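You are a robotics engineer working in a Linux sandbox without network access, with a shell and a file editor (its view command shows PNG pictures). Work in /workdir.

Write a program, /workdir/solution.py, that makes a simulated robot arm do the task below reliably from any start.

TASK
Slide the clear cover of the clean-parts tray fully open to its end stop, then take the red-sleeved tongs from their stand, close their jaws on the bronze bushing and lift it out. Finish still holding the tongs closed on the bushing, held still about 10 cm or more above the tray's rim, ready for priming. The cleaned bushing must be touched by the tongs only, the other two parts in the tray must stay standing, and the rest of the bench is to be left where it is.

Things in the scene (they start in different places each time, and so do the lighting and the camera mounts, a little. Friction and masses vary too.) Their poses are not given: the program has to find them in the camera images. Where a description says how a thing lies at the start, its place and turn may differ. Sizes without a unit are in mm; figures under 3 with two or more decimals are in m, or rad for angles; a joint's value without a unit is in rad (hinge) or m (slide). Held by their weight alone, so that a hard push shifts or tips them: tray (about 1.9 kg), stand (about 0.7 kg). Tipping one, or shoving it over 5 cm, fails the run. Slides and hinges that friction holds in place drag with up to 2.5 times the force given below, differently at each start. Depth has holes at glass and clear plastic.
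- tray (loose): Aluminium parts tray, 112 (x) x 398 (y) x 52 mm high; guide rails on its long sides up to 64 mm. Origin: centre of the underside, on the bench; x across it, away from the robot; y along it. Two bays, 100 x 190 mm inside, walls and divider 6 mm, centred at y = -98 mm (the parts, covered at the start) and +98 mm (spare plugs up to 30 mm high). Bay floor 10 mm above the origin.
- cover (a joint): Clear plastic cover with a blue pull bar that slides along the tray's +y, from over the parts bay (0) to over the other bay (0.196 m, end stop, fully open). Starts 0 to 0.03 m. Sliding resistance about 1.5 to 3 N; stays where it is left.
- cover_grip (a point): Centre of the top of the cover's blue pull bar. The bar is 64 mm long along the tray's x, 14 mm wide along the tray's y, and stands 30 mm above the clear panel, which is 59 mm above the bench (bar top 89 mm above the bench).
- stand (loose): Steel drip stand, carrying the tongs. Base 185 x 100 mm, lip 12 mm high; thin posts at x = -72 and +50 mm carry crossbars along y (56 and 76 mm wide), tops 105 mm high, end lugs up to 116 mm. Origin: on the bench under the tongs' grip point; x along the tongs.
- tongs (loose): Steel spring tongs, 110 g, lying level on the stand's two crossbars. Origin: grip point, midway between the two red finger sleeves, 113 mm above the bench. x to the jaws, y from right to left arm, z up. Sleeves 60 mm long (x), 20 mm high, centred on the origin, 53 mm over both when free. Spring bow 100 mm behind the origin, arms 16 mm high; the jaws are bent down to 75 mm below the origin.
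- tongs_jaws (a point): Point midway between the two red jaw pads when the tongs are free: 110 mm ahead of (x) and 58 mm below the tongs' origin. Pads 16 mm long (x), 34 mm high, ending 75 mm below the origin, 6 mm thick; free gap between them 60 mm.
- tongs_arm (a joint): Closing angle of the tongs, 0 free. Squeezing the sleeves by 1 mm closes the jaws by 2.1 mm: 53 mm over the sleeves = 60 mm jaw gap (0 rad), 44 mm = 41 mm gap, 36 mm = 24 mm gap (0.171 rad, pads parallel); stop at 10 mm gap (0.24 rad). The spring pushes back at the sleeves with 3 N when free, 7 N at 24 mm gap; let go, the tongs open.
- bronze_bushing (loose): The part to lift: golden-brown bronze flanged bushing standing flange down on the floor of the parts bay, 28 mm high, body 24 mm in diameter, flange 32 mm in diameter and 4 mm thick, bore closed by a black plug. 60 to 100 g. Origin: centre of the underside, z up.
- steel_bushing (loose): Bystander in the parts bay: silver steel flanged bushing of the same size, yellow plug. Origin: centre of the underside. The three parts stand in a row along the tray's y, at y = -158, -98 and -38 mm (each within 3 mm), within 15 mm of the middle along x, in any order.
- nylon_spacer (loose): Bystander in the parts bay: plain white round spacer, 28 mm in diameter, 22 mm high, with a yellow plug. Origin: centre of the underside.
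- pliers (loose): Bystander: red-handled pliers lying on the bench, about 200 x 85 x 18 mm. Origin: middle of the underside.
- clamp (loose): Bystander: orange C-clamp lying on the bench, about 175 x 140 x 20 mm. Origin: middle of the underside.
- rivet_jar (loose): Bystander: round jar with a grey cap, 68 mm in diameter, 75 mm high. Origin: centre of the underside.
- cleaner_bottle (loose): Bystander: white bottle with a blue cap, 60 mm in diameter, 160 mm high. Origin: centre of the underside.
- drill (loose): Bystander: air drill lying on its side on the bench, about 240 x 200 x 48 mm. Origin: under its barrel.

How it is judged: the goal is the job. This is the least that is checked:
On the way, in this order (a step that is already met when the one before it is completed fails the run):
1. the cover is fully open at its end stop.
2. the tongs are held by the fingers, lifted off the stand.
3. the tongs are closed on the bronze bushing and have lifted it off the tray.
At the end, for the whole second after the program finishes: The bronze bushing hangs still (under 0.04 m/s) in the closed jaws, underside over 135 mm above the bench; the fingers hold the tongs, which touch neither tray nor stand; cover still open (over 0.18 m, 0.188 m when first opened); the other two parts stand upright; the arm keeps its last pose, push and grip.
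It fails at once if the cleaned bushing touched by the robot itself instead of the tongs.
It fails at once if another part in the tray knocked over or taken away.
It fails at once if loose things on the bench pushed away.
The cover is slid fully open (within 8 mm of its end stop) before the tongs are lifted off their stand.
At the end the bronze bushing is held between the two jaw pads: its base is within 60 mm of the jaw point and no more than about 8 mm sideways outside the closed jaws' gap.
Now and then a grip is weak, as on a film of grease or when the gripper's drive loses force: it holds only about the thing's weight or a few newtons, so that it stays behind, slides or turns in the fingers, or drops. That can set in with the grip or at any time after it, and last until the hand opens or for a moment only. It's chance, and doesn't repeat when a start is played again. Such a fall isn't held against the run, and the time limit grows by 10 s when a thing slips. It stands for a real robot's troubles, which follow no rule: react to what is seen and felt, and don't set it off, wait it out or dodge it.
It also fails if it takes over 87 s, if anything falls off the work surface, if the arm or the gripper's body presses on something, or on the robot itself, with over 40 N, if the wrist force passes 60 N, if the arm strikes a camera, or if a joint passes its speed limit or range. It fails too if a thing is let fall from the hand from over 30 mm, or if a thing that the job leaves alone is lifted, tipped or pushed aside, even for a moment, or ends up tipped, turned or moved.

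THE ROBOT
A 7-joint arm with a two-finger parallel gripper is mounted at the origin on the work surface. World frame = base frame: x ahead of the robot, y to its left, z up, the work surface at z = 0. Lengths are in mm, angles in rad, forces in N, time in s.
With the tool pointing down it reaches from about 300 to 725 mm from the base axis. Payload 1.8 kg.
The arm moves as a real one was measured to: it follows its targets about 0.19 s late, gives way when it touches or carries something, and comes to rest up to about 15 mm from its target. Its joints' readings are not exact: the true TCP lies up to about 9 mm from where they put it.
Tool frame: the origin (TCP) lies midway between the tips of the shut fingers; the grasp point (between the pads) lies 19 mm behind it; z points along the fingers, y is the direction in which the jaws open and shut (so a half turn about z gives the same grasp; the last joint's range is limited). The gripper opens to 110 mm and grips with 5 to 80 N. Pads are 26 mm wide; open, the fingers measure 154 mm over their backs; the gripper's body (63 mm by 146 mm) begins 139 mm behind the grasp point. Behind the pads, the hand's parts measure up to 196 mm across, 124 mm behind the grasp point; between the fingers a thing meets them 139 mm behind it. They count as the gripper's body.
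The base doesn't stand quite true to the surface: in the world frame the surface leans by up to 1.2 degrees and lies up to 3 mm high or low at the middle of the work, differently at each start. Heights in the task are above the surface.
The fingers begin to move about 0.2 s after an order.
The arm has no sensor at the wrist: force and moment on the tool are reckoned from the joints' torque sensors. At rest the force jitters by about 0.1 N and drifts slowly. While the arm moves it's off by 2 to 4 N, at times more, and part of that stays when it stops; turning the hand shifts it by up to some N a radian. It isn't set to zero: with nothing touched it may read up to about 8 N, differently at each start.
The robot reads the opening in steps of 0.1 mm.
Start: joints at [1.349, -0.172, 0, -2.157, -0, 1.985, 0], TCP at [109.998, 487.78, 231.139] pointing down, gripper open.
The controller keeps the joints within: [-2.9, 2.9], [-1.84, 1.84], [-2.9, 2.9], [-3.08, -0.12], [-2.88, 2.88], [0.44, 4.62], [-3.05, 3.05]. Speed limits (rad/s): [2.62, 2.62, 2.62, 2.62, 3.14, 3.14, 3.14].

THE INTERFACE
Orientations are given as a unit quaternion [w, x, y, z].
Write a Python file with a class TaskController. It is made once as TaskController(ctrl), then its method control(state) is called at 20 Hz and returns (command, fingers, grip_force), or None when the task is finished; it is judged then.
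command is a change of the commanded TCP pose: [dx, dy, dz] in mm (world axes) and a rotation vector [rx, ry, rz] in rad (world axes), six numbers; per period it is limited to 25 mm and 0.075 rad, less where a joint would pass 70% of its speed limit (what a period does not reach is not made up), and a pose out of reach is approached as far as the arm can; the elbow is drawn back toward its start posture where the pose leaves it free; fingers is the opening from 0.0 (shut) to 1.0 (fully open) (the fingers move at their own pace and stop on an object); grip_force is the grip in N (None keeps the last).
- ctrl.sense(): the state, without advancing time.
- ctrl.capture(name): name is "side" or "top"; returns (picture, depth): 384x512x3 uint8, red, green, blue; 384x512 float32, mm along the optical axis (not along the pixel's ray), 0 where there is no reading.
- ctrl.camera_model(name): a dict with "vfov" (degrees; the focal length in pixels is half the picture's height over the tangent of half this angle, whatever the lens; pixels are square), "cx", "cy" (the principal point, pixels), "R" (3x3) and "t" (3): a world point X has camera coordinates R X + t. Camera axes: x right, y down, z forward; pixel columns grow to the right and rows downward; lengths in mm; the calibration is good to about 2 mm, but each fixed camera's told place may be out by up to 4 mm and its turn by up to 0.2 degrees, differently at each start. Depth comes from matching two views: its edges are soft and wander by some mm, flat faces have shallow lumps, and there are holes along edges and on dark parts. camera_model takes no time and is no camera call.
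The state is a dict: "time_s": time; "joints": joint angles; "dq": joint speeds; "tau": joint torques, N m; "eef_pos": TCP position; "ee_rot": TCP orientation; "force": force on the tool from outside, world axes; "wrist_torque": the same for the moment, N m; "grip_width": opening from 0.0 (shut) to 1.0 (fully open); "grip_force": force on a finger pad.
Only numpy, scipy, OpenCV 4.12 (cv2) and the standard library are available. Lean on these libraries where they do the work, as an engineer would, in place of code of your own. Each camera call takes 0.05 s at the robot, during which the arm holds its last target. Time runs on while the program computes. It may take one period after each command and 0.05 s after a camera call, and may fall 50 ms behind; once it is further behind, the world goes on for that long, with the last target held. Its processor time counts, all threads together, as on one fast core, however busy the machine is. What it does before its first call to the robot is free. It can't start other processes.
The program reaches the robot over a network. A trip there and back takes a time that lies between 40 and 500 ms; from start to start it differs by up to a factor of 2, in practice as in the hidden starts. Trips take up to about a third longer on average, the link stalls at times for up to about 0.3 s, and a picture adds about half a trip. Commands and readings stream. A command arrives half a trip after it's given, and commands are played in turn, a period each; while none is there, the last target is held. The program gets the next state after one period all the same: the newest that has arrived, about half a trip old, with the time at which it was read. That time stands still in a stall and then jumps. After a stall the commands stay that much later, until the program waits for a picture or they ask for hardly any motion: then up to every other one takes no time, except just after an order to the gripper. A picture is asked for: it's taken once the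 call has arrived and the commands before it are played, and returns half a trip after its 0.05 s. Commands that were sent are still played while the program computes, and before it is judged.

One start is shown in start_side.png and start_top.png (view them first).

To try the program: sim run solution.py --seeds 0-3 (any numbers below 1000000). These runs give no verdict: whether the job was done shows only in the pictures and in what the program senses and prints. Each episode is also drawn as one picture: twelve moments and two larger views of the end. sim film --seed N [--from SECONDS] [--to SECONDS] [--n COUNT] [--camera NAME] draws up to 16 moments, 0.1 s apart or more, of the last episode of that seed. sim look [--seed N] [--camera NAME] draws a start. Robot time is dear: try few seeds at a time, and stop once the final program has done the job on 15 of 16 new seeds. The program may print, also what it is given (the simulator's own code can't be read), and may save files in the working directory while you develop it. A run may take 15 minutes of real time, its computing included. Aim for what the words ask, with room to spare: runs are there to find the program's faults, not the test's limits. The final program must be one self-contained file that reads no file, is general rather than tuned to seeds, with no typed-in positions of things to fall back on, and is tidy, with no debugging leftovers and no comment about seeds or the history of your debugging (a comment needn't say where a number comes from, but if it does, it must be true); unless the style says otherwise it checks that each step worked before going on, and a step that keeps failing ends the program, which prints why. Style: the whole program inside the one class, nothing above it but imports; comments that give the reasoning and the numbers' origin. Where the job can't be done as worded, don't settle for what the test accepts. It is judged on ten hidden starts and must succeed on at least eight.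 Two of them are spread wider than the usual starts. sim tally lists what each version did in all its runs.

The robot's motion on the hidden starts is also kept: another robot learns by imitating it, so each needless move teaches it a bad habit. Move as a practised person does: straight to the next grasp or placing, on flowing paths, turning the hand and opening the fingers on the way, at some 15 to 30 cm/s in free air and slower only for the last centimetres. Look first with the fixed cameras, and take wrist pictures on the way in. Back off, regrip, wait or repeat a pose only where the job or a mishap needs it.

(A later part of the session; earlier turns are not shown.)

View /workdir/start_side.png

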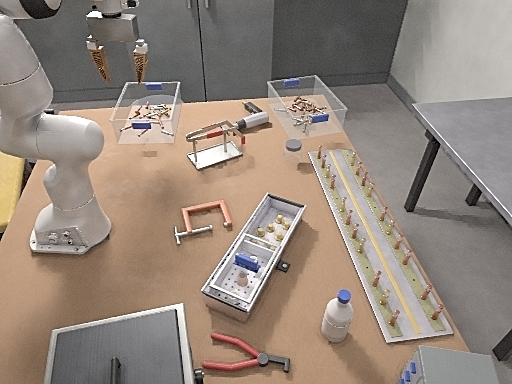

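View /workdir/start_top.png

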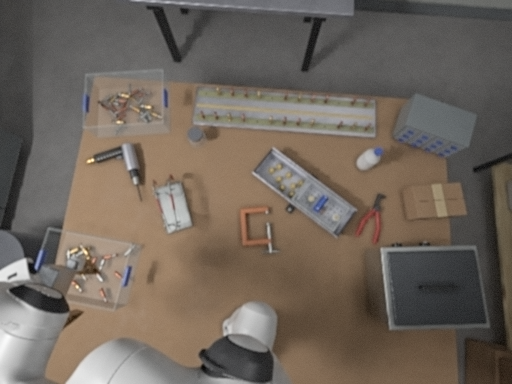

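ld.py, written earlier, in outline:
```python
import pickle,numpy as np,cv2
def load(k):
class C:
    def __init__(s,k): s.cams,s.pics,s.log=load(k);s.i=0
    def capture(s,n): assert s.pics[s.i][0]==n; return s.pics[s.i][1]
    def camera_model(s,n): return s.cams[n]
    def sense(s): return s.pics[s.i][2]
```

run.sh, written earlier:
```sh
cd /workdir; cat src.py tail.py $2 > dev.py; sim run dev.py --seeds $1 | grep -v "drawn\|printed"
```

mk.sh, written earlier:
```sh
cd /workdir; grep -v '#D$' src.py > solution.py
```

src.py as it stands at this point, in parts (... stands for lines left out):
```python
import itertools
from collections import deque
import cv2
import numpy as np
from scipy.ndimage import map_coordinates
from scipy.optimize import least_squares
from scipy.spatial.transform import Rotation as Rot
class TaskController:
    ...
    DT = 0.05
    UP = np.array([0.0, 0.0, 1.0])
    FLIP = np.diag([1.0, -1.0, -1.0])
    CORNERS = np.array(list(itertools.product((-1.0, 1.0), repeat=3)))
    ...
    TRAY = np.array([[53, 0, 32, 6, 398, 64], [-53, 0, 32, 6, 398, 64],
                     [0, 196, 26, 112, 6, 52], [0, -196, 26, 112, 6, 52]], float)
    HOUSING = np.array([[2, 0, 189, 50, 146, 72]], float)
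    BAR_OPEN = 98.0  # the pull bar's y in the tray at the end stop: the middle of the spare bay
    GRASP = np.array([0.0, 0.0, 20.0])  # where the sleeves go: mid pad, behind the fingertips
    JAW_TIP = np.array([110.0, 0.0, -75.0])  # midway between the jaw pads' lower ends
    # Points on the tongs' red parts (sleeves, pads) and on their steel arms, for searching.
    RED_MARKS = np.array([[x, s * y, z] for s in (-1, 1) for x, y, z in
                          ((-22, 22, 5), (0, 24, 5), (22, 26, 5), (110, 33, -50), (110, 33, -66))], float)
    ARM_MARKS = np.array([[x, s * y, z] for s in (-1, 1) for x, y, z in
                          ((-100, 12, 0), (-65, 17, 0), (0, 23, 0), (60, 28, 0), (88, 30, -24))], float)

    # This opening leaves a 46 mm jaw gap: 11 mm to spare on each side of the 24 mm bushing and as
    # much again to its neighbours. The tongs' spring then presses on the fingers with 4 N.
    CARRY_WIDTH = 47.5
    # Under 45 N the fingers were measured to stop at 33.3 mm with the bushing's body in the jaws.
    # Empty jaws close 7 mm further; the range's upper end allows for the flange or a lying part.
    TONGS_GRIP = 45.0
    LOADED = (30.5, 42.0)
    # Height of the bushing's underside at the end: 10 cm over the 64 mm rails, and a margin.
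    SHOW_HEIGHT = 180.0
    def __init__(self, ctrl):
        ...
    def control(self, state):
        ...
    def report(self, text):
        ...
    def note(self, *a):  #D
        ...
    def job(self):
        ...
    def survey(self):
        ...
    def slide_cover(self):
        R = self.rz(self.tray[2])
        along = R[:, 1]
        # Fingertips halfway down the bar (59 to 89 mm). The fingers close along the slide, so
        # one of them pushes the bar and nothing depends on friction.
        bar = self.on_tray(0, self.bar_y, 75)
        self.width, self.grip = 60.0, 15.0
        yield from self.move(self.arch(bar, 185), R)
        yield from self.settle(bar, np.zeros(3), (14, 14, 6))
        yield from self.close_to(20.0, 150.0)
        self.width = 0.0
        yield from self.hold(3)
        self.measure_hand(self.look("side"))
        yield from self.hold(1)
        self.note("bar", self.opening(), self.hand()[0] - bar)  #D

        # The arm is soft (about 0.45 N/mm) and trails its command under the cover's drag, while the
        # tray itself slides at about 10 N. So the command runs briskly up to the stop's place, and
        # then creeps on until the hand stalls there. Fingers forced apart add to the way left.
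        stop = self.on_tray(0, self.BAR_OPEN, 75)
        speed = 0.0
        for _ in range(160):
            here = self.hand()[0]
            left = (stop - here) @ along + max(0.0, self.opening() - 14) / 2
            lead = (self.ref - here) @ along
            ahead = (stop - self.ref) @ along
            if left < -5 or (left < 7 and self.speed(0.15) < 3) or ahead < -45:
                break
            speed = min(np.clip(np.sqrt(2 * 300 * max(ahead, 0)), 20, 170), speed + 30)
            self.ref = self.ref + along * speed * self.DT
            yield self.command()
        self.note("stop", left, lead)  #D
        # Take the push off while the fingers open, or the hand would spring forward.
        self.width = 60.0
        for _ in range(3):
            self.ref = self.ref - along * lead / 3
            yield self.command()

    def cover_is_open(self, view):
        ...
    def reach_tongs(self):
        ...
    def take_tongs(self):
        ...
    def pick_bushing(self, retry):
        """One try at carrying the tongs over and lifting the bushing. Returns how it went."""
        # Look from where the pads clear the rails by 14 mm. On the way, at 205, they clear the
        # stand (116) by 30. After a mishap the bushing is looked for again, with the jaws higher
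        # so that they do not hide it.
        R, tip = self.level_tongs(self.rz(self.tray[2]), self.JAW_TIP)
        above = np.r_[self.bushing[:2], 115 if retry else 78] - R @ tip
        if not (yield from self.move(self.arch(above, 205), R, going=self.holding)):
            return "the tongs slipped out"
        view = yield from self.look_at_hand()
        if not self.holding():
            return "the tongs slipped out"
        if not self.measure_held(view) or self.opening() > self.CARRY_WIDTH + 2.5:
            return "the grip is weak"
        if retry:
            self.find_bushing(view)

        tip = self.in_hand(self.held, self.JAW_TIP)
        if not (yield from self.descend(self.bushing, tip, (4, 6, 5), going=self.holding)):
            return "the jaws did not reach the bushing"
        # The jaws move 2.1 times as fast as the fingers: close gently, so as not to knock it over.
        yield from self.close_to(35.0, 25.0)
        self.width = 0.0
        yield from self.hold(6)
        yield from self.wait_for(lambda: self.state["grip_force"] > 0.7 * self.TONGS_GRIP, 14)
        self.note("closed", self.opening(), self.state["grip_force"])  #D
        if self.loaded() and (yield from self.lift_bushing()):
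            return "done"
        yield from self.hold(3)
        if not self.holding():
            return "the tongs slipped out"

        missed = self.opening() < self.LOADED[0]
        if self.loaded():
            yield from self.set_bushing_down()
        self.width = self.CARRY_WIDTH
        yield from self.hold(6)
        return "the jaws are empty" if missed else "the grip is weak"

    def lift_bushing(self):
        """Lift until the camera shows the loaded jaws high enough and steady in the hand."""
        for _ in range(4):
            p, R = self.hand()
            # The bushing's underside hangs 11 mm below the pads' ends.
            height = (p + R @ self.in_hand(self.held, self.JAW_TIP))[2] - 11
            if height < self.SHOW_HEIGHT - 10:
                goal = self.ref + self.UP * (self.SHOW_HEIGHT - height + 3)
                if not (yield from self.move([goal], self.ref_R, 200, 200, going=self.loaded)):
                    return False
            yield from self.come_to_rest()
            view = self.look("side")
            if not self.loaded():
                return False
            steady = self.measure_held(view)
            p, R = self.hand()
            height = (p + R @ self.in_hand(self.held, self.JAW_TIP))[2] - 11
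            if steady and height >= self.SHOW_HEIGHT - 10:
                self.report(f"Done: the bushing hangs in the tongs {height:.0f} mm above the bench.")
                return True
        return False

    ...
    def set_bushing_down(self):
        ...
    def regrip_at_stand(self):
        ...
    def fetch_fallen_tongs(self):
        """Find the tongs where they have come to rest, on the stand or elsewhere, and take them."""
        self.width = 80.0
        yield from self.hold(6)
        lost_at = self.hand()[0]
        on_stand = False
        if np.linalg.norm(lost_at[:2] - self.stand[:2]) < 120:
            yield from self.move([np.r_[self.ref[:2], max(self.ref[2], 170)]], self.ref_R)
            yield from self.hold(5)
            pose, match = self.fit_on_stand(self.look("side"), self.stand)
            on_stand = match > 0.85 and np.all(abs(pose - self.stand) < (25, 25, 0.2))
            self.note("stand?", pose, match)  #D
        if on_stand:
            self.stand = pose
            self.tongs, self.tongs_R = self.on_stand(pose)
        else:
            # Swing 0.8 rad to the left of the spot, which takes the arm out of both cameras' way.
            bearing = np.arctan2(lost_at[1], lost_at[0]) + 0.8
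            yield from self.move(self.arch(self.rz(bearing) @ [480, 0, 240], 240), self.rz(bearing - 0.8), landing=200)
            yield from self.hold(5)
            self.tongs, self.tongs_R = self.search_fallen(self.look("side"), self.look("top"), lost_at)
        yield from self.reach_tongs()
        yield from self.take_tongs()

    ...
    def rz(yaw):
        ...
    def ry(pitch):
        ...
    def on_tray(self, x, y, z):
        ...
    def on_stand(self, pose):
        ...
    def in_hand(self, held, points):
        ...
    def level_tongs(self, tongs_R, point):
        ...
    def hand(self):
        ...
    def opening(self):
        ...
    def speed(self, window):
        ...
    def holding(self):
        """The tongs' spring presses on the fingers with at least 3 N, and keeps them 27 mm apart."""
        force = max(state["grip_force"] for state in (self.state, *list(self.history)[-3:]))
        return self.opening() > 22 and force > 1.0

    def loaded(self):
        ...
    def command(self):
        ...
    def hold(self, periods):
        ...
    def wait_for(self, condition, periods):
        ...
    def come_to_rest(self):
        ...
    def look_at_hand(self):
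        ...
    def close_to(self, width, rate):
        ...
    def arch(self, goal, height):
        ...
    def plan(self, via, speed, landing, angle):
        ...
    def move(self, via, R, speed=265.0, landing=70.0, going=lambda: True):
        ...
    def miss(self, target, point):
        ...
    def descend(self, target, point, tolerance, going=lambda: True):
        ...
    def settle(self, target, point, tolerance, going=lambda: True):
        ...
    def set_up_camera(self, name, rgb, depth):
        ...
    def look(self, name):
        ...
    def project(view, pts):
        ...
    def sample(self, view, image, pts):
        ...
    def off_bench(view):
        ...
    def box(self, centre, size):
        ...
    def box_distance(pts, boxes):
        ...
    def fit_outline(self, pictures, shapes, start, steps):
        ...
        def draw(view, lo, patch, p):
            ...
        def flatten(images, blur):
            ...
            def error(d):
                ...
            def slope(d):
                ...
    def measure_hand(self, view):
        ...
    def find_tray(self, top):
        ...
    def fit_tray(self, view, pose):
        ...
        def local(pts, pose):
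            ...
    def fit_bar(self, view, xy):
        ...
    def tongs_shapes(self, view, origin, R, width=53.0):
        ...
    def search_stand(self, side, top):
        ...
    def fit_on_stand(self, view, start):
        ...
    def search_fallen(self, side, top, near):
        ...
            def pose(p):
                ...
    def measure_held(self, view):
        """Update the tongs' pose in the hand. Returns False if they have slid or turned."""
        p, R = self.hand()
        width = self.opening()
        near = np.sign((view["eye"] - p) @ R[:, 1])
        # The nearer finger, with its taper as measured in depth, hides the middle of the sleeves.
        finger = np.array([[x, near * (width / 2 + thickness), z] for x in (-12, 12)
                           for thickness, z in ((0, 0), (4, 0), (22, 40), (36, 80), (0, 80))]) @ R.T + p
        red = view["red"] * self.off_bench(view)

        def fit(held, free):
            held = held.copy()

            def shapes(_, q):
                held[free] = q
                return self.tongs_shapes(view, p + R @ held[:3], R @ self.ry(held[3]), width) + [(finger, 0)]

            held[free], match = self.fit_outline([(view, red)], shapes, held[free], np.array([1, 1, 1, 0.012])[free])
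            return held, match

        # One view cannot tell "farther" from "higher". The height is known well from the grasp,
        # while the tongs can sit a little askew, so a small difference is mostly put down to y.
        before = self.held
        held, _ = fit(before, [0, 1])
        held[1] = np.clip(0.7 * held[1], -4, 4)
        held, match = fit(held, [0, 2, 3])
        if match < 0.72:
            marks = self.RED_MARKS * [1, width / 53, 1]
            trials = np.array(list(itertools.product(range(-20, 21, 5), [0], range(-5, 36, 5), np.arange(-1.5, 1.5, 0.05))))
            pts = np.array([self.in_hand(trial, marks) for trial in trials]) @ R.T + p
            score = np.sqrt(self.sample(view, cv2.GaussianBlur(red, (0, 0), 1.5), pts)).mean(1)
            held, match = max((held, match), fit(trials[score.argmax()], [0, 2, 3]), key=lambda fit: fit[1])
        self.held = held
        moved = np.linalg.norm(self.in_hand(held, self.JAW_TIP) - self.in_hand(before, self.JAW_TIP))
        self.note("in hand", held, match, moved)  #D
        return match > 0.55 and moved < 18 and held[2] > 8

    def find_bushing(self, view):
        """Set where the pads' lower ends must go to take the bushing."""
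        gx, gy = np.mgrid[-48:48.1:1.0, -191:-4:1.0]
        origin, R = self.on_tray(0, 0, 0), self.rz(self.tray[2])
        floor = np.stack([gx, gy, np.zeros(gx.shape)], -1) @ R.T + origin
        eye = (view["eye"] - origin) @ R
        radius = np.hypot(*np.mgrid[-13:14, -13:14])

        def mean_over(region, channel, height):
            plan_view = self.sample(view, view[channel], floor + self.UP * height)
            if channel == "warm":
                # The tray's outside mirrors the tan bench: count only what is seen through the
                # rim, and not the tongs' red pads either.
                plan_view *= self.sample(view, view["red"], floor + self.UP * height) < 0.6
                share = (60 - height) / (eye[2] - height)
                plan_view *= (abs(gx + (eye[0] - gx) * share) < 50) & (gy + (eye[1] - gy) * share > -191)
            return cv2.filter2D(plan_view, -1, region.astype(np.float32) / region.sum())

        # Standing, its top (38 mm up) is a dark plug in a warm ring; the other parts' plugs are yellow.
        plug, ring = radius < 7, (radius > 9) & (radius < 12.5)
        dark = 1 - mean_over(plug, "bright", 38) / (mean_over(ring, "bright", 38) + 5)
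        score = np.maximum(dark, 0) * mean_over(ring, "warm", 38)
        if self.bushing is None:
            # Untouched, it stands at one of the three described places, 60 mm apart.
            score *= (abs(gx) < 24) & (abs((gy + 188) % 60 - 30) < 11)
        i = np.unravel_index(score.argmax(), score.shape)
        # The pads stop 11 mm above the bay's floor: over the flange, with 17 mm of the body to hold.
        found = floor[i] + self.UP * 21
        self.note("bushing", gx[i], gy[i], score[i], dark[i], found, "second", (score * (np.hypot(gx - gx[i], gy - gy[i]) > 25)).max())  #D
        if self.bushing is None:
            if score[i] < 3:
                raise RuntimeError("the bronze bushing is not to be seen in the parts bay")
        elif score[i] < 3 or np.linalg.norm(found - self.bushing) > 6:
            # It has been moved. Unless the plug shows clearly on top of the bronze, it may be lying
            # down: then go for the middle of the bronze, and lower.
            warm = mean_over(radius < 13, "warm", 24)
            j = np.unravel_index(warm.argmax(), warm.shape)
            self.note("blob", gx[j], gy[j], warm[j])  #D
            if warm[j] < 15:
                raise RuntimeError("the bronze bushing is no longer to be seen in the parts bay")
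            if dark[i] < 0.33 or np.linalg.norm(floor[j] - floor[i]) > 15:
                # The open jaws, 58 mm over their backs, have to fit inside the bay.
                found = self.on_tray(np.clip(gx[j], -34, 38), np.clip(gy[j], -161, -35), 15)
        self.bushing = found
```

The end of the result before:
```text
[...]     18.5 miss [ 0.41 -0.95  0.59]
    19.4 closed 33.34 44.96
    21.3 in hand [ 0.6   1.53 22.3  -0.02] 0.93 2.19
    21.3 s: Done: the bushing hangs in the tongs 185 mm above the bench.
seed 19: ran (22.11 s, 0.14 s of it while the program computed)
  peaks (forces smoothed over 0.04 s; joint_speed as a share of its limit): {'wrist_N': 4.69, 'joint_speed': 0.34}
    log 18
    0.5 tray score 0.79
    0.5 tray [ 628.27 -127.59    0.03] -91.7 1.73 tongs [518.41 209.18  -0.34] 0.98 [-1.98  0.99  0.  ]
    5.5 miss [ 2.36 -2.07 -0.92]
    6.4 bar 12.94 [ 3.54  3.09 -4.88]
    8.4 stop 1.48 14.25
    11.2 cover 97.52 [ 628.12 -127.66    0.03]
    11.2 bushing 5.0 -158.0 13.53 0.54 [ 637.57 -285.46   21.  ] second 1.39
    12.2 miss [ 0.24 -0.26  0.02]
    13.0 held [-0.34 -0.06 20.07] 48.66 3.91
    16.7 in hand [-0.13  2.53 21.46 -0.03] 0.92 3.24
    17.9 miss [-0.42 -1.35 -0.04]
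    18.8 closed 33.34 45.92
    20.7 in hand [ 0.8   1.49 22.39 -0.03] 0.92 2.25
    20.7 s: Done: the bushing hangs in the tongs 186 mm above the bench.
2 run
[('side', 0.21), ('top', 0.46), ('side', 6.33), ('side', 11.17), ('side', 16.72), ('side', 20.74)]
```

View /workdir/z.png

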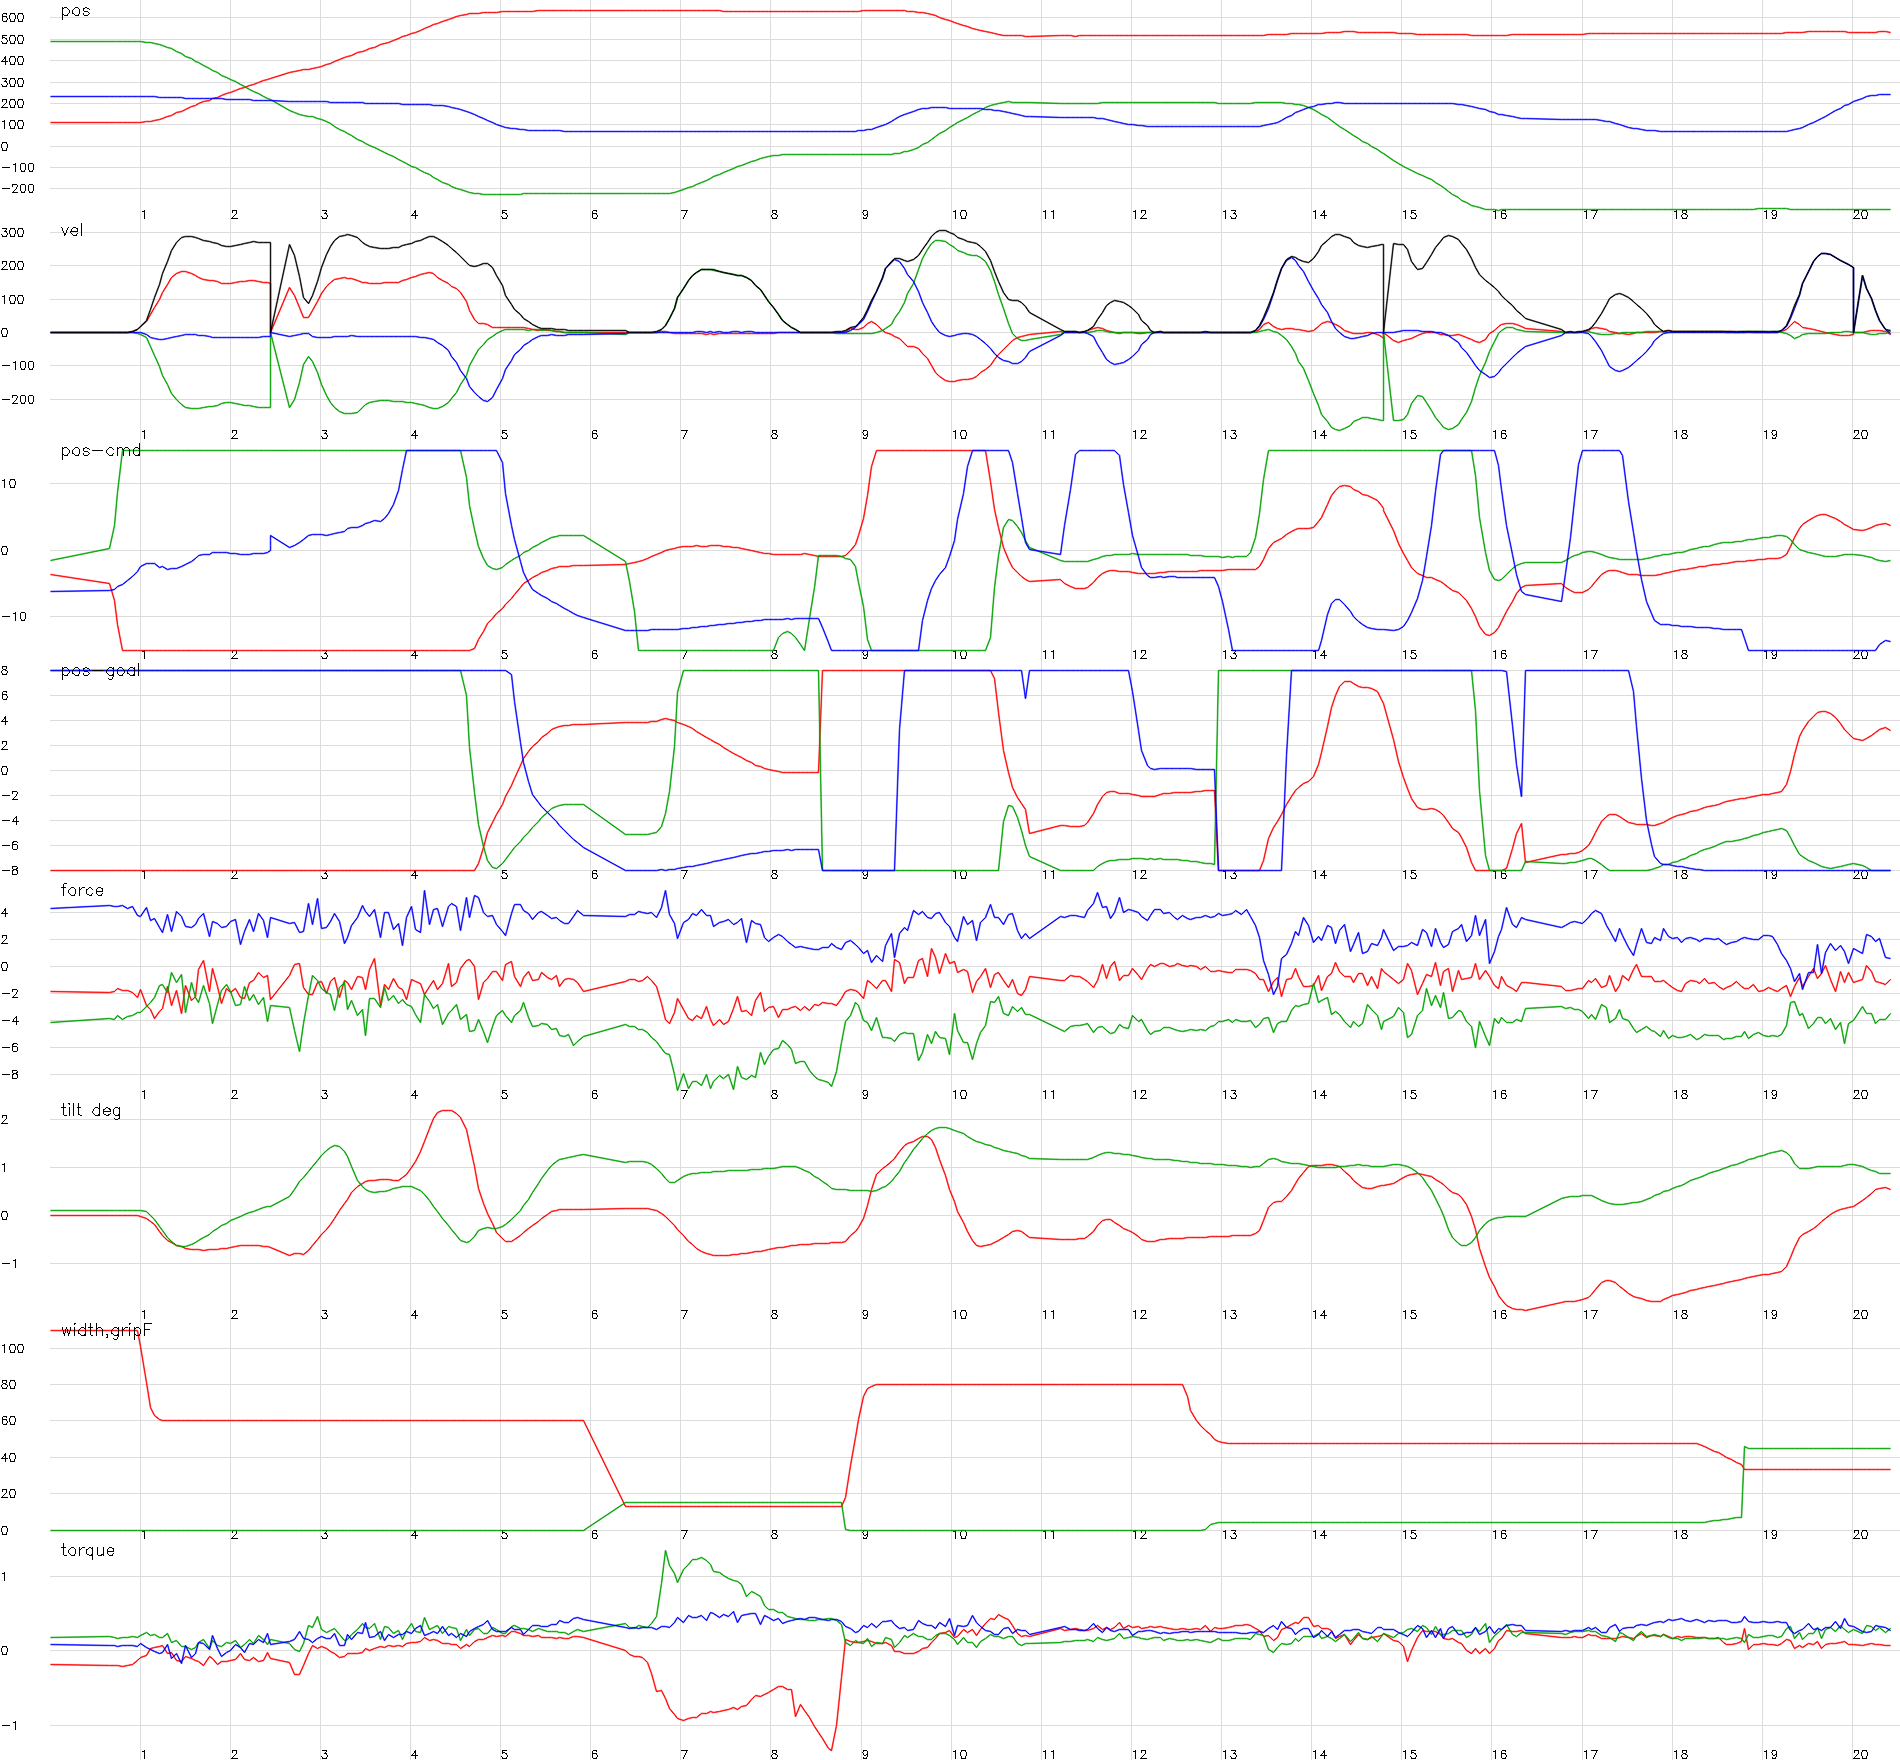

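```bash
cd /workdir; python3 - <<'E'
s=open('src.py').read()
def rep(a,b):
    global s
    assert s.count(a)==1,a
    s=s.replace(a,b)
rep('''    # This opening leaves a 46 mm jaw gap: 11 mm to spare on each side of the 24 mm bushing and as
    # much again to its neighbours. The tongs' spring then presses on the fingers with 4 N.
    CARRY_WIDTH = 47.5''','''    # This opening leaves a 42 mm jaw gap: 9 mm to spare on each side of the 24 mm bushing, and 8 mm
    # from a pad's back to the wall at the bay's end places. The spring then gives a 4.5 N grip.
    CARRY_WIDTH = 45.5''')
rep('''        tip = self.in_hand(self.held, self.JAW_TIP)
        if not (yield from self.descend(self.bushing, tip, (4, 6, 5), going=self.holding)):''','''        tip = self.in_hand(self.held, self.JAW_TIP)
        if not (yield from self.descend(self.jaws_target(), tip, (4, 5, 5), going=self.holding)):''')
rep('''    def lift_bushing(self):''','''    def jaws_target(self):
        """The bushing's place, shifted near a wall so that the pad there passes midway between the two."""
        along = self.rz(self.tray[2])[:, 1]
        y = (self.bushing - self.on_tray(0, 0, 0)) @ along
        # The walls are at y = -193 and -3; at 36 mm from one, both clearances are 9 mm.
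        return self.bushing + along * (np.clip(y, -157, -39) - y) / 2

    def lift_bushing(self):''')
rep('''                # The open jaws, 58 mm over their backs, have to fit inside the bay.
                found = self.on_tray(np.clip(gx[j], -34, 38), np.clip(gy[j], -161, -35), 15)''','''                # The open jaws, 54 mm over their backs, have to fit inside the bay.
                found = self.on_tray(np.clip(gx[j], -34, 38), np.clip(gy[j], -168, -28), 15)''')
open('src.py','w').write(s)
E
sed -i 's/47\.5/45.5/g' i?.py
cat > cal.py <<'E'
    def lift_bushing(s):
        b=s.bushing.copy(); tg=s.jaws_target(); p,R=s.hand(); believed=p+R@s.in_hand(s.held,s.JAW_TIP)
        s.width=34.
        for i in range(20):
            s.width+=.6; yield s.command()
        yield from s.hold(8)
        yield from s.move([s.ref+s.UP*120],s.ref_R)
        v=yield from s.look_at_hand(); s.bushing=None; s.find_bushing(v)
        Q=s.rz(s.tray[2]); s.note('CAL moved',(s.bushing-b)@Q,'true-believed',(s.bushing-believed)@Q)
        return True
E
bash run.sh 17 cal.py | grep -v offset;  bash run.sh 20-22 cal.py | grep -v offset; python3 - <<'E'
from ld import *
_,_,log=load(17)
for e in log[135:175:2]: print(round(e[0]['time_s'],2),e[0]['eef_pos'][1].round(1),e[2][1].round(1),e[0]['force'][1].round(1),e[0]['wrist_torque'][0].round(2),round(e[0]['grip_width']*110,1))
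E
```

```text
seed 17: ran (23.82 s, 0.12 s of it while the program computed)
  peaks (forces smoothed over 0.04 s; joint_speed as a share of its limit): {'wrist_N': 6.57, 'joint_speed': 0.26}
    log 19
    0.5 tray score 0.81
    0.5 tray [ 563.44 -105.96    0.38] -83.95 2.37 tongs [486.18 373.91   0.25] 0.95 [ 2.31 -6.91  0.  ]
    5.2 miss [ 1.33 -0.32 -1.2 ]
    5.9 bar 12.63 [ 3.42  4.48 -2.58]
    8.3 stop 0.52 19.48
    11.6 cover 97.71 [ 564.08 -105.5     0.38]
    11.6 bushing 5.0 -39.0 9.38 0.47 [ 583.1  -139.91   21.  ] second 0.75
    12.7 miss [-1.01 -0.27 -1.06]
    13.4 held [-2.29  1.18 19.43] 46.9 4.33
    17.4 in hand [ 1.74  3.51 21.61  0.02] 0.84 4.1
    18.6 miss [-0.02 -0.97  0.37]
    19.4 closed 33.34 44.98
    22.4 bushing 5.0 -40.0 9.38 0.44 [ 583.47 -140.84   21.  ] second 0.92
    22.4 CAL moved [ 0. -1.  0.] true-believed [-1.27 -2.75  0.35]
1 run
seed 20: ran (24.72 s, 0.14 s of it while the program computed)
  peaks (forces smoothed over 0.04 s; joint_speed as a share of its limit): {'wrist_N': 6.87, 'joint_speed': 0.34}
    log 21
    0.6 tray score 0.79
    0.6 tray [ 532.63 -138.2     0.27] -87.2 2.72 tongs [411.83 330.34  -0.25] 0.97 [2.78 1.05 0.  ]
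    5.5 miss [ 2.09  0.76 -1.65]
    6.5 bar 12.63 [ 1.78  3.74 -0.57]
    8.8 stop 0.15 19.53
    12.1 cover 97.09 [ 532.43 -137.82    0.27]
    12.1 bushing -1.0 -38.0 14.85 0.56 [ 541.51 -174.74   21.  ] second 1.45
    13.2 miss [-0.88 -1.06 -1.42]
    14.1 held [-1.77 -0.93 18.94] 46.69 4.33
    18.0 in hand [-1.37  2.75 20.04 -0.01] 0.85 2.82
    19.3 miss [-0.01 -1.05  0.94]
    20.2 closed 33.23 45.0
    23.3 bushing 0.0 -37.0 13.68 0.58 [ 542.21 -173.51   21.  ] second 1.36
    23.3 CAL moved [1. 1. 0.] true-believed [0.61 0.9  0.58]
seed 21: ran (24.0 s, 0.13 s of it while the program computed)
  peaks (forces smoothed over 0.04 s; joint_speed as a share of its limit): {'wrist_N': 6.59, 'joint_speed': 0.29}
    log 22
    0.6 tray score 0.79
    0.6 tray [ 494.68 -156.3     0.  ] -71.8 3.29 tongs [437.22 243.99  -0.29] 0.96 [-4.62 -5.13  0.  ]
    5.2 miss [ 1.95  2.13 -1.63]
    6.1 bar 12.53 [-4.56  5.88 -1.56]
    8.2 stop 0.3 17.09
    11.2 cover 99.34 [ 494.41 -155.03    0.  ]
    11.2 bushing 2.0 -157.0 13.46 0.51 [ 496.63 -312.03   21.  ] second 2.94
    12.4 miss [ 1.82 -1.72 -0.91]
    13.3 held [ 1.43 -1.81 19.18] 46.48 4.31
    17.4 in hand [ 1.75  3.28 21.8  -0.01] 0.92 3.51
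    18.6 miss [-0.05 -1.14  0.67]
    19.5 closed 33.34 45.37
    22.6 bushing 2.0 -156.0 13.29 0.51 [ 496.62 -311.03   21.  ] second 6.47
    22.6 CAL moved [-0.  1.  0.] true-believed [-0.89 -0.43  0.67]
seed 22: ran (23.14 s, 0.14 s of it while the program computed)
  peaks (forces smoothed over 0.04 s; joint_speed as a share of its limit): {'wrist_N': 6.39, 'joint_speed': 0.24}
    log 20
    0.5 tray score 0.79
    0.5 tray [641.11   0.58  -0.17] -72.63 -0.42 tongs [410.16 297.88   0.09] 0.95 [-0.99  0.62  0.  ]
    5.0 miss [ 0.85  1.43 -1.02]
    5.9 bar 12.84 [-2.56  2.83 -4.29]
    8.4 stop -2.0 22.58
    11.5 cover 99.61 [642.2    1.68  -0.17]
    11.5 bushing 2.0 -99.0 5.11 0.38 [627.46 -96.24  21.  ] second 0.54
    12.6 miss [ 1.08 -1.63  0.29]
    13.4 held [ 0.72 -1.79 20.28] 46.38 4.43
    16.7 in hand [ 3.54  0.28 22.42  0.05] 0.92 5.71
    17.9 miss [ 0.4  -0.35  0.24]
    18.7 closed 33.34 44.95
    21.8 bushing 3.0 -97.0 5.18 0.41 [628.78 -94.44  21.  ] second 0.61
    21.8 CAL moved [1. 2. 0.] true-believed [1.1  0.09 0.54]
3 run
7.78 57.7 76.3 -6.4 -1.19 12.7
7.88 59.0 78.3 -6.3 -1.16 12.7
7.98 60.1 80.3 -6.5 -1.16 12.7
8.07 61.4 82.3 -6.3 -1.15 12.7
8.18 63.2 84.2 -5.4 -1.19 12.7
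8.28 65.2 86.2 -5.3 -1.14 12.7
8.37 67.1 88.2 -5.7 -1.25 12.7
8.47 69.4 90.2 -5.5 -1.25 12.7
8.58 71.6 92.2 -6.1 -1.12 12.7
8.68 73.1 86.6 -6.1 -1.54 12.7
8.78 73.2 73.4 -7.1 -1.69 12.7
8.88 73.2 73.4 -8.1 -1.86 12.7
8.97 73.0 73.4 -6.4 -1.35 12.7
9.07 72.5 73.4 -2.3 0.05 21.7
9.18 71.9 74.2 -2.4 0.1 52.4
9.28 71.6 78.9 -1.5 0.13 75.2
9.38 71.7 87.8 -1.9 0.01 79.4
9.47 72.0 100.9 -0.7 0.15 79.9
9.57 72.7 118.3 -1.4 -0.21 80.0
9.67 75.3 137.5 -1.2 -0.05 80.0
```

```bash
cd /workdir; python3 - <<'E'
s=open('src.py').read()
def rep(a,b):
    global s
    assert s.count(a)>=1,a
    s=s.replace(a,b)
rep('''            if left < -5 or (left < 7 and self.speed(0.15) < 3) or ahead < -45:
''','''            # The stop's place is known to some 7 mm; a stall well short of it has to last longer.
            stalled = left < 13 and self.speed(0.15 if left < 5 else 0.3) < 3
            if stalled or left < -11 or ahead < -45:
''')
rep("score[i] < 3","score[i] < 2")
rep("warm[j] < 15","warm[j] < 10")
rep("        # The pads stop 11 mm above","        # The bushing scores 5 to 16, depending on the light. The pads stop 11 mm above")
rep("11 mm above the bay's floor: over the flange, with 17","11 mm above the bay's\n        # floor: over the flange, with 17")
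rep("keeps them 27 mm apart","keeps them at least 26 mm apart")
rep('''        if match < 0.72:
''','''        if match < 0.72:
            # Tongs that sit as grasped match at 0.8 or more. These have moved: search all pitches.
''')
rep('''        return match > 0.55 and moved''','''        # Without a slip the jaws are found within about 8 mm of where they were expected.
        return match > 0.55 and moved''')
rep('''        on_stand = False
''','''        # Near the stand they have most likely stayed on it, where they match at about 0.95.
        on_stand = False
''')
rep('''            yield from self.move(self.arch(self.rz(bearing) @ [480, 0, 240], 240), self.rz(bearing - 0.8), landing=200)
''','''            aside = self.rz(bearing) @ [480, 0, 240]
            yield from self.move(self.arch(aside, 240), self.rz(bearing - 0.8), landing=200)
''')
rep('''            trials = np.array(list(itertools.product(range(-20, 21, 5), [0], range(-5, 36, 5), np.arange(-1.5, 1.5, 0.05))))
''','''            trials = np.array(list(itertools.product(
                range(-20, 21, 5), [0], range(-5, 36, 5), np.arange(-1.5, 1.5, 0.05))))
''')
open('src.py','w').write(s)
E
bash mk.sh; sed -n 1,345p solution.py; grep -n "note\|dbg\|goal\b.*self\.\|#D" solution.py | head; awk 'length>120' solution.py
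```

```text
import itertools
from collections import deque

import cv2
import numpy as np
from scipy.ndimage import map_coordinates
from scipy.optimize import least_squares
from scipy.spatial.transform import Rotation as Rot


class TaskController:
    """Opens the tray's cover, takes the tongs and lifts the bronze bushing with them.

    Lengths are in mm. Positions are in the bench frame: the world as the side camera sees it,
    levelled so that the bench is z = 0. The cameras and the joint readings each err by several
    mm, more than the 16 mm jaw pads forgive, so hand, tongs and bushing are all measured in that
    one camera and its own error cancels. The top camera helps to find them in the first place.

    The hand frame is the tool frame turned over (z up along the fingers), so that it lines up
    with the frame of the tongs it holds. The job is a generator yielding one command a period.
    """

    DT = 0.05
    UP = np.array([0.0, 0.0, 1.0])
    FLIP = np.diag([1.0, -1.0, -1.0])
    CORNERS = np.array(list(itertools.product((-1.0, 1.0), repeat=3)))

    # Boxes as (centre, size). The tray's long walls with their rails, and its end walls, as
    # described; the gripper's housing in the hand frame, as measured in depth pictures.
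    TRAY = np.array([[53, 0, 32, 6, 398, 64], [-53, 0, 32, 6, 398, 64],
                     [0, 196, 26, 112, 6, 52], [0, -196, 26, 112, 6, 52]], float)
    HOUSING = np.array([[2, 0, 189, 50, 146, 72]], float)

    BAR_OPEN = 98.0  # the pull bar's y in the tray at the end stop: the middle of the spare bay
    GRASP = np.array([0.0, 0.0, 20.0])  # where the sleeves go: mid pad, behind the fingertips
    JAW_TIP = np.array([110.0, 0.0, -75.0])  # midway between the jaw pads' lower ends
    # Points on the tongs' red parts (sleeves, pads) and on their steel arms, for searching.
    RED_MARKS = np.array([[x, s * y, z] for s in (-1, 1) for x, y, z in
                          ((-22, 22, 5), (0, 24, 5), (22, 26, 5), (110, 33, -50), (110, 33, -66))], float)
    ARM_MARKS = np.array([[x, s * y, z] for s in (-1, 1) for x, y, z in
                          ((-100, 12, 0), (-65, 17, 0), (0, 23, 0), (60, 28, 0), (88, 30, -24))], float)

    # This opening leaves a 42 mm jaw gap: 9 mm to spare on each side of the 24 mm bushing, and 8 mm
    # from a pad's back to the wall at the bay's end places. The spring then gives a 4.5 N grip.
    CARRY_WIDTH = 45.5
    # Under 45 N the fingers were measured to stop at 33.3 mm with the bushing's body in the jaws.
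    # Empty jaws close 7 mm further; the range's upper end allows for the flange or a lying part.
    TONGS_GRIP = 45.0
    LOADED = (30.5, 42.0)
    # Height of the bushing's underside at the end: 10 cm over the 64 mm rails, and a margin.
    SHOW_HEIGHT = 180.0

    def __init__(self, ctrl):
        self.ctrl = ctrl
        self.state = ctrl.sense()
        self.history = deque([self.state], maxlen=40)
        self.cams = {}
        self.offset = np.zeros(3)  # where the camera sees the hand, less where the joints put it
        self.width, self.grip = 110.0, 15.0
        self.bushing = None
        self.steps = self.job()

    def control(self, state):
        self.state = state
        if state["time_s"] > self.history[-1]["time_s"]:
            self.history.append(state)
        try:
            return next(self.steps, None)
        except RuntimeError as reason:
            self.report(f"Stopped: {reason}.")
            return None

    def report(self, text):
        print(f"{self.state['time_s']:.1f} s: {text}")

    # ---------------------------------------------------------------------------- the job

    def job(self):
        self.survey()
        # The look on the way down to the tongs also shows the cover and the uncovered parts.
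        for _ in range(3):
            yield from self.slide_cover()
            view = yield from self.reach_tongs()
            if self.cover_is_open(view):
                break
            self.report("The cover is short of its end stop.")
        else:
            raise RuntimeError("the cover does not open fully")
        self.find_bushing(view)
        yield from self.take_tongs()

        for attempt in range(5):
            outcome = yield from self.pick_bushing(retry=attempt > 0)
            if outcome == "done":
                return
            self.report(f"Mishap: {outcome}.")
            if not self.holding():
                yield from self.fetch_fallen_tongs()
            elif outcome == "the grip is weak":
                yield from self.regrip_at_stand()
        raise RuntimeError("the bushing could not be lifted in five tries")

    def survey(self):
        """Find hand, tray, pull bar and tongs while the arm is still out of the way."""
        side, top = self.look("side"), self.look("top")
        self.tilt, self.origin = side["tilt"], side["origin"]
        self.ref, self.ref_R = self.hand()
        self.cmd, self.cmd_R = self.ref.copy(), self.ref_R.copy()
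        self.measure_hand(side)

        pose, bar = self.find_tray(top)
        trays = [self.fit_tray(view, pose) for view in (side, top)]
        self.tray = np.r_[trays[0][:2], (trays[0][2] + trays[1][2]) / 2]
        # The cameras see the bar from opposite sides and err in opposite directions. Their mean
        # is used, and the side camera's departure from it is kept for checking the cover later.
        along = self.rz(self.tray[2])[:2, 1]
        bar_y = [(self.fit_bar(view, bar) - tray[:2]) @ along for view, tray in zip((side, top), trays)]
        self.bar_y = np.mean(bar_y)
        self.bar_bias = self.bar_y - bar_y[0]

        self.stand, match = self.fit_on_stand(side, self.search_stand(side, top))
        if match < 0.7:
            raise RuntimeError("the tongs are not in view")
        self.tongs, self.tongs_R = self.on_stand(self.stand)

        # Move the top camera into the side camera's frame; keep the scene for spotting changes.
        shift = np.r_[(trays[0] - trays[1])[:2], 0]
        for cam in (self.cams["top"], top):
            cam.update(eye=cam["eye"] + shift, t=cam["t"] - cam["R"] @ shift)
        self.first_views = side, top

    def slide_cover(self):
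        R = self.rz(self.tray[2])
        along = R[:, 1]
        # Fingertips halfway down the bar (59 to 89 mm). The fingers close along the slide, so
        # one of them pushes the bar and nothing depends on friction.
        bar = self.on_tray(0, self.bar_y, 75)
        self.width, self.grip = 60.0, 15.0
        yield from self.move(self.arch(bar, 185), R)
        yield from self.settle(bar, np.zeros(3), (14, 14, 6))
        yield from self.close_to(20.0, 150.0)
        self.width = 0.0
        yield from self.hold(3)
        self.measure_hand(self.look("side"))
        yield from self.hold(1)

        # The arm is soft (about 0.45 N/mm) and trails its command under the cover's drag, while the
        # tray itself slides at about 10 N. So the command runs briskly up to the stop's place, and
        # then creeps on until the hand stalls there. Fingers forced apart add to the way left.
        stop = self.on_tray(0, self.BAR_OPEN, 75)
        speed = 0.0
        for _ in range(160):
            here = self.hand()[0]
            left = (stop - here) @ along + max(0.0, self.opening() - 14) / 2
            lead = (self.ref - here) @ along
            ahead = (stop - self.ref) @ along
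            # The stop's place is known to some 7 mm; a stall well short of it has to last longer.
            stalled = left < 13 and self.speed(0.15 if left < 5 else 0.3) < 3
            if stalled or left < -11 or ahead < -45:
                break
            speed = min(np.clip(np.sqrt(2 * 300 * max(ahead, 0)), 20, 170), speed + 30)
            self.ref = self.ref + along * speed * self.DT
            yield self.command()
        # Take the push off while the fingers open, or the hand would spring forward.
        self.width = 60.0
        for _ in range(3):
            self.ref = self.ref - along * lead / 3
            yield self.command()

    def cover_is_open(self, view):
        self.tray[:2] = self.fit_tray(view, self.tray)[:2]
        ys = np.arange(-self.BAR_OPEN, self.BAR_OPEN + 6, 2.0)
        line = np.array([self.on_tray(0, y, 74) for y in ys])
        blue = self.sample(view, cv2.GaussianBlur(view["blue"], (0, 0), 3.0), line)
        bar = self.fit_bar(view, line[blue.argmax(), :2])
        self.bar_y = (bar - self.tray[:2]) @ self.rz(self.tray[2])[:2, 1] + self.bar_bias
        # This reading scatters by about 2 mm; the job allows 8.
        return self.bar_y > self.BAR_OPEN - 5.5

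    def reach_tongs(self):
        """Bring the open fingers just above the sleeves and measure the hand there."""
        # The hand stays upright even over tongs that lie aslant: the sleeves can be held at any pitch.
        heading = np.arctan2(-self.tongs_R[0, 1], self.tongs_R[1, 1])
        self.width = 80.0
        yield from self.move(self.arch(self.tongs - self.GRASP + self.UP * 40, 180), self.rz(heading), landing=120)
        return (yield from self.look_at_hand())

    def take_tongs(self):
        # Sideways the stand's lugs leave little play: fingers off centre would push the stand.
        yield from self.descend(self.tongs, self.GRASP, (7, 3.5, 5))
        self.grip = self.TONGS_GRIP
        for _ in range(3):
            self.width = 60.0
            yield from self.hold(2)
            yield from self.close_to(self.CARRY_WIDTH, 45.0)
            yield from self.wait_for(lambda: self.opening() < self.CARRY_WIDTH + 1.5, 20)
            if self.opening() < self.CARRY_WIDTH + 1.5:
                break
            self.report("The fingers do not squeeze the tongs.")
            self.width = 80.0
            yield from self.hold(10)
        else:
            raise RuntimeError("the fingers cannot squeeze the tongs")
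        p, R = self.hand()
        x, _, z = (self.tongs - p) @ R
        ahead = self.tongs_R[:, 0] @ R
        # The tongs in the hand: their origin, and their pitch (positive with the jaws down).
        self.held = np.array([x, 0.0, z, np.arctan2(-ahead[2], ahead[0])])

    def pick_bushing(self, retry):
        """One try at carrying the tongs over and lifting the bushing. Returns how it went."""
        # Look from where the pads clear the rails by 14 mm. On the way, at 205, they clear the
        # stand (116) by 30. After a mishap the bushing is looked for again, with the jaws higher
        # so that they do not hide it.
        R, tip = self.level_tongs(self.rz(self.tray[2]), self.JAW_TIP)
        above = np.r_[self.bushing[:2], 115 if retry else 78] - R @ tip
        if not (yield from self.move(self.arch(above, 205), R, going=self.holding)):
            return "the tongs slipped out"
        view = yield from self.look_at_hand()
        if not self.holding():
            return "the tongs slipped out"
        if not self.measure_held(view) or self.opening() > self.CARRY_WIDTH + 2.5:
            return "the grip is weak"
        if retry:
            self.find_bushing(view)

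        tip = self.in_hand(self.held, self.JAW_TIP)
        if not (yield from self.descend(self.jaws_target(), tip, (4, 5, 5), going=self.holding)):
            return "the jaws did not reach the bushing"
        # The jaws move 2.1 times as fast as the fingers: close gently, so as not to knock it over.
        yield from self.close_to(35.0, 25.0)
        self.width = 0.0
        yield from self.hold(6)
        yield from self.wait_for(lambda: self.state["grip_force"] > 0.7 * self.TONGS_GRIP, 14)
        if self.loaded() and (yield from self.lift_bushing()):
            return "done"
        yield from self.hold(3)
        if not self.holding():
            return "the tongs slipped out"

        missed = self.opening() < self.LOADED[0]
        if self.loaded():
            yield from self.set_bushing_down()
        self.width = self.CARRY_WIDTH
        yield from self.hold(6)
        return "the jaws are empty" if missed else "the grip is weak"

    def jaws_target(self):
        """The bushing's place, shifted near a wall so that the pad there passes midway between the two."""
        along = self.rz(self.tray[2])[:, 1]
        y = (self.bushing - self.on_tray(0, 0, 0)) @ along
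        # The walls are at y = -193 and -3; at 36 mm from one, both clearances are 9 mm.
        return self.bushing + along * (np.clip(y, -157, -39) - y) / 2

    def lift_bushing(self):
        """Lift until the camera shows the loaded jaws high enough and steady in the hand."""
        for _ in range(4):
            p, R = self.hand()
            # The bushing's underside hangs 11 mm below the pads' ends.
            height = (p + R @ self.in_hand(self.held, self.JAW_TIP))[2] - 11
            if height < self.SHOW_HEIGHT - 10:
                goal = self.ref + self.UP * (self.SHOW_HEIGHT - height + 3)
                if not (yield from self.move([goal], self.ref_R, 200, 200, going=self.loaded)):
                    return False
            yield from self.come_to_rest()
            view = self.look("side")
            if not self.loaded():
                return False
            steady = self.measure_held(view)
            p, R = self.hand()
            height = (p + R @ self.in_hand(self.held, self.JAW_TIP))[2] - 11
            if steady and height >= self.SHOW_HEIGHT - 10:
                self.report(f"Done: the bushing hangs in the tongs {height:.0f} mm above the bench.")
                return True
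        return False

    # ---------------------------------------------------------------------------- mishaps

    def set_bushing_down(self):
        R, tip = self.level_tongs(self.rz(self.tray[2]), self.JAW_TIP)
        yield from self.move([self.bushing + self.UP * 60 - R @ tip], R, going=self.holding)
        yield from self.come_to_rest()
        yield from self.descend(self.bushing, tip, (8, 8, 5), going=self.holding)

    def regrip_at_stand(self):
        """A weak grip may last until the hand opens: lay the tongs on the stand and take them anew."""
        origin, stand_R = self.on_stand(self.stand)
        R, point = self.level_tongs(stand_R, np.zeros(3))
        above = origin + self.UP * 95 - R @ point
        if (yield from self.move(self.arch(above, 230), R, going=self.holding)):
            yield from self.look_at_hand()
            yield from self.descend(origin + self.UP * 2, point, (6, 4, 4), going=self.holding)
        yield from self.fetch_fallen_tongs()

    def fetch_fallen_tongs(self):
        """Find the tongs where they have come to rest, on the stand or elsewhere, and take them."""
        self.width = 80.0
        yield from self.hold(6)
        lost_at = self.hand()[0]
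        # Near the stand they have most likely stayed on it, where they match at about 0.95.
        on_stand = False
        if np.linalg.norm(lost_at[:2] - self.stand[:2]) < 120:
            yield from self.move([np.r_[self.ref[:2], max(self.ref[2], 170)]], self.ref_R)
            yield from self.hold(5)
            pose, match = self.fit_on_stand(self.look("side"), self.stand)
            on_stand = match > 0.85 and np.all(abs(pose - self.stand) < (25, 25, 0.2))
        if on_stand:
            self.stand = pose
            self.tongs, self.tongs_R = self.on_stand(pose)
        else:
            # Swing 0.8 rad to the left of the spot, which takes the arm out of both cameras' way.
            bearing = np.arctan2(lost_at[1], lost_at[0]) + 0.8
            aside = self.rz(bearing) @ [480, 0, 240]
            yield from self.move(self.arch(aside, 240), self.rz(bearing - 0.8), landing=200)
            yield from self.hold(5)
            self.tongs, self.tongs_R = self.search_fallen(self.look("side"), self.look("top"), lost_at)
        yield from self.reach_tongs()
        yield from self.take_tongs()

    # ---------------------------------------------------------------------------- frames and senses

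    @staticmethod
    def rz(yaw):
        c, s = np.cos(yaw), np.sin(yaw)
        return np.array([[c, -s, 0], [s, c, 0], [0, 0, 1.0]])

    @staticmethod
    def ry(pitch):
        c, s = np.cos(pitch), np.sin(pitch)
        return np.array([[c, 0, s], [0, 1.0, 0], [-s, 0, c]])

    def on_tray(self, x, y, z):
        return np.array([self.tray[0], self.tray[1], 0.0]) + self.rz(self.tray[2]) @ [x, y, z]

    def on_stand(self, pose):
        return np.array([pose[0], pose[1], 113.0]), self.rz(pose[2])

    def in_hand(self, held, points):
        return held[:3] + points @ self.ry(held[3]).T

    def level_tongs(self, tongs_R, point):
        """The hand's turn that gives the tongs this turn, and a point of the tongs in the hand frame.

        The lean is limited: fingers pointing outwards soon straighten the wrist into its
        singularity (jaws left a little down do no harm), and pointing inwards they cost reach.
262:                goal = self.ref + self.UP * (self.SHOW_HEIGHT - height + 3)
263:                if not (yield from self.move([goal], self.ref_R, 200, 200, going=self.loaded)):
416:        if np.linalg.norm(goal[:2] - self.ref[:2]) < 10:
478:        goal = self.ref + self.miss(target, point)
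480:        lined_up = goal + axis * 0.7 * ((self.ref - goal) @ axis)
481:        return ((yield from self.move([lined_up, goal], self.ref_R, 110, going=going))
```

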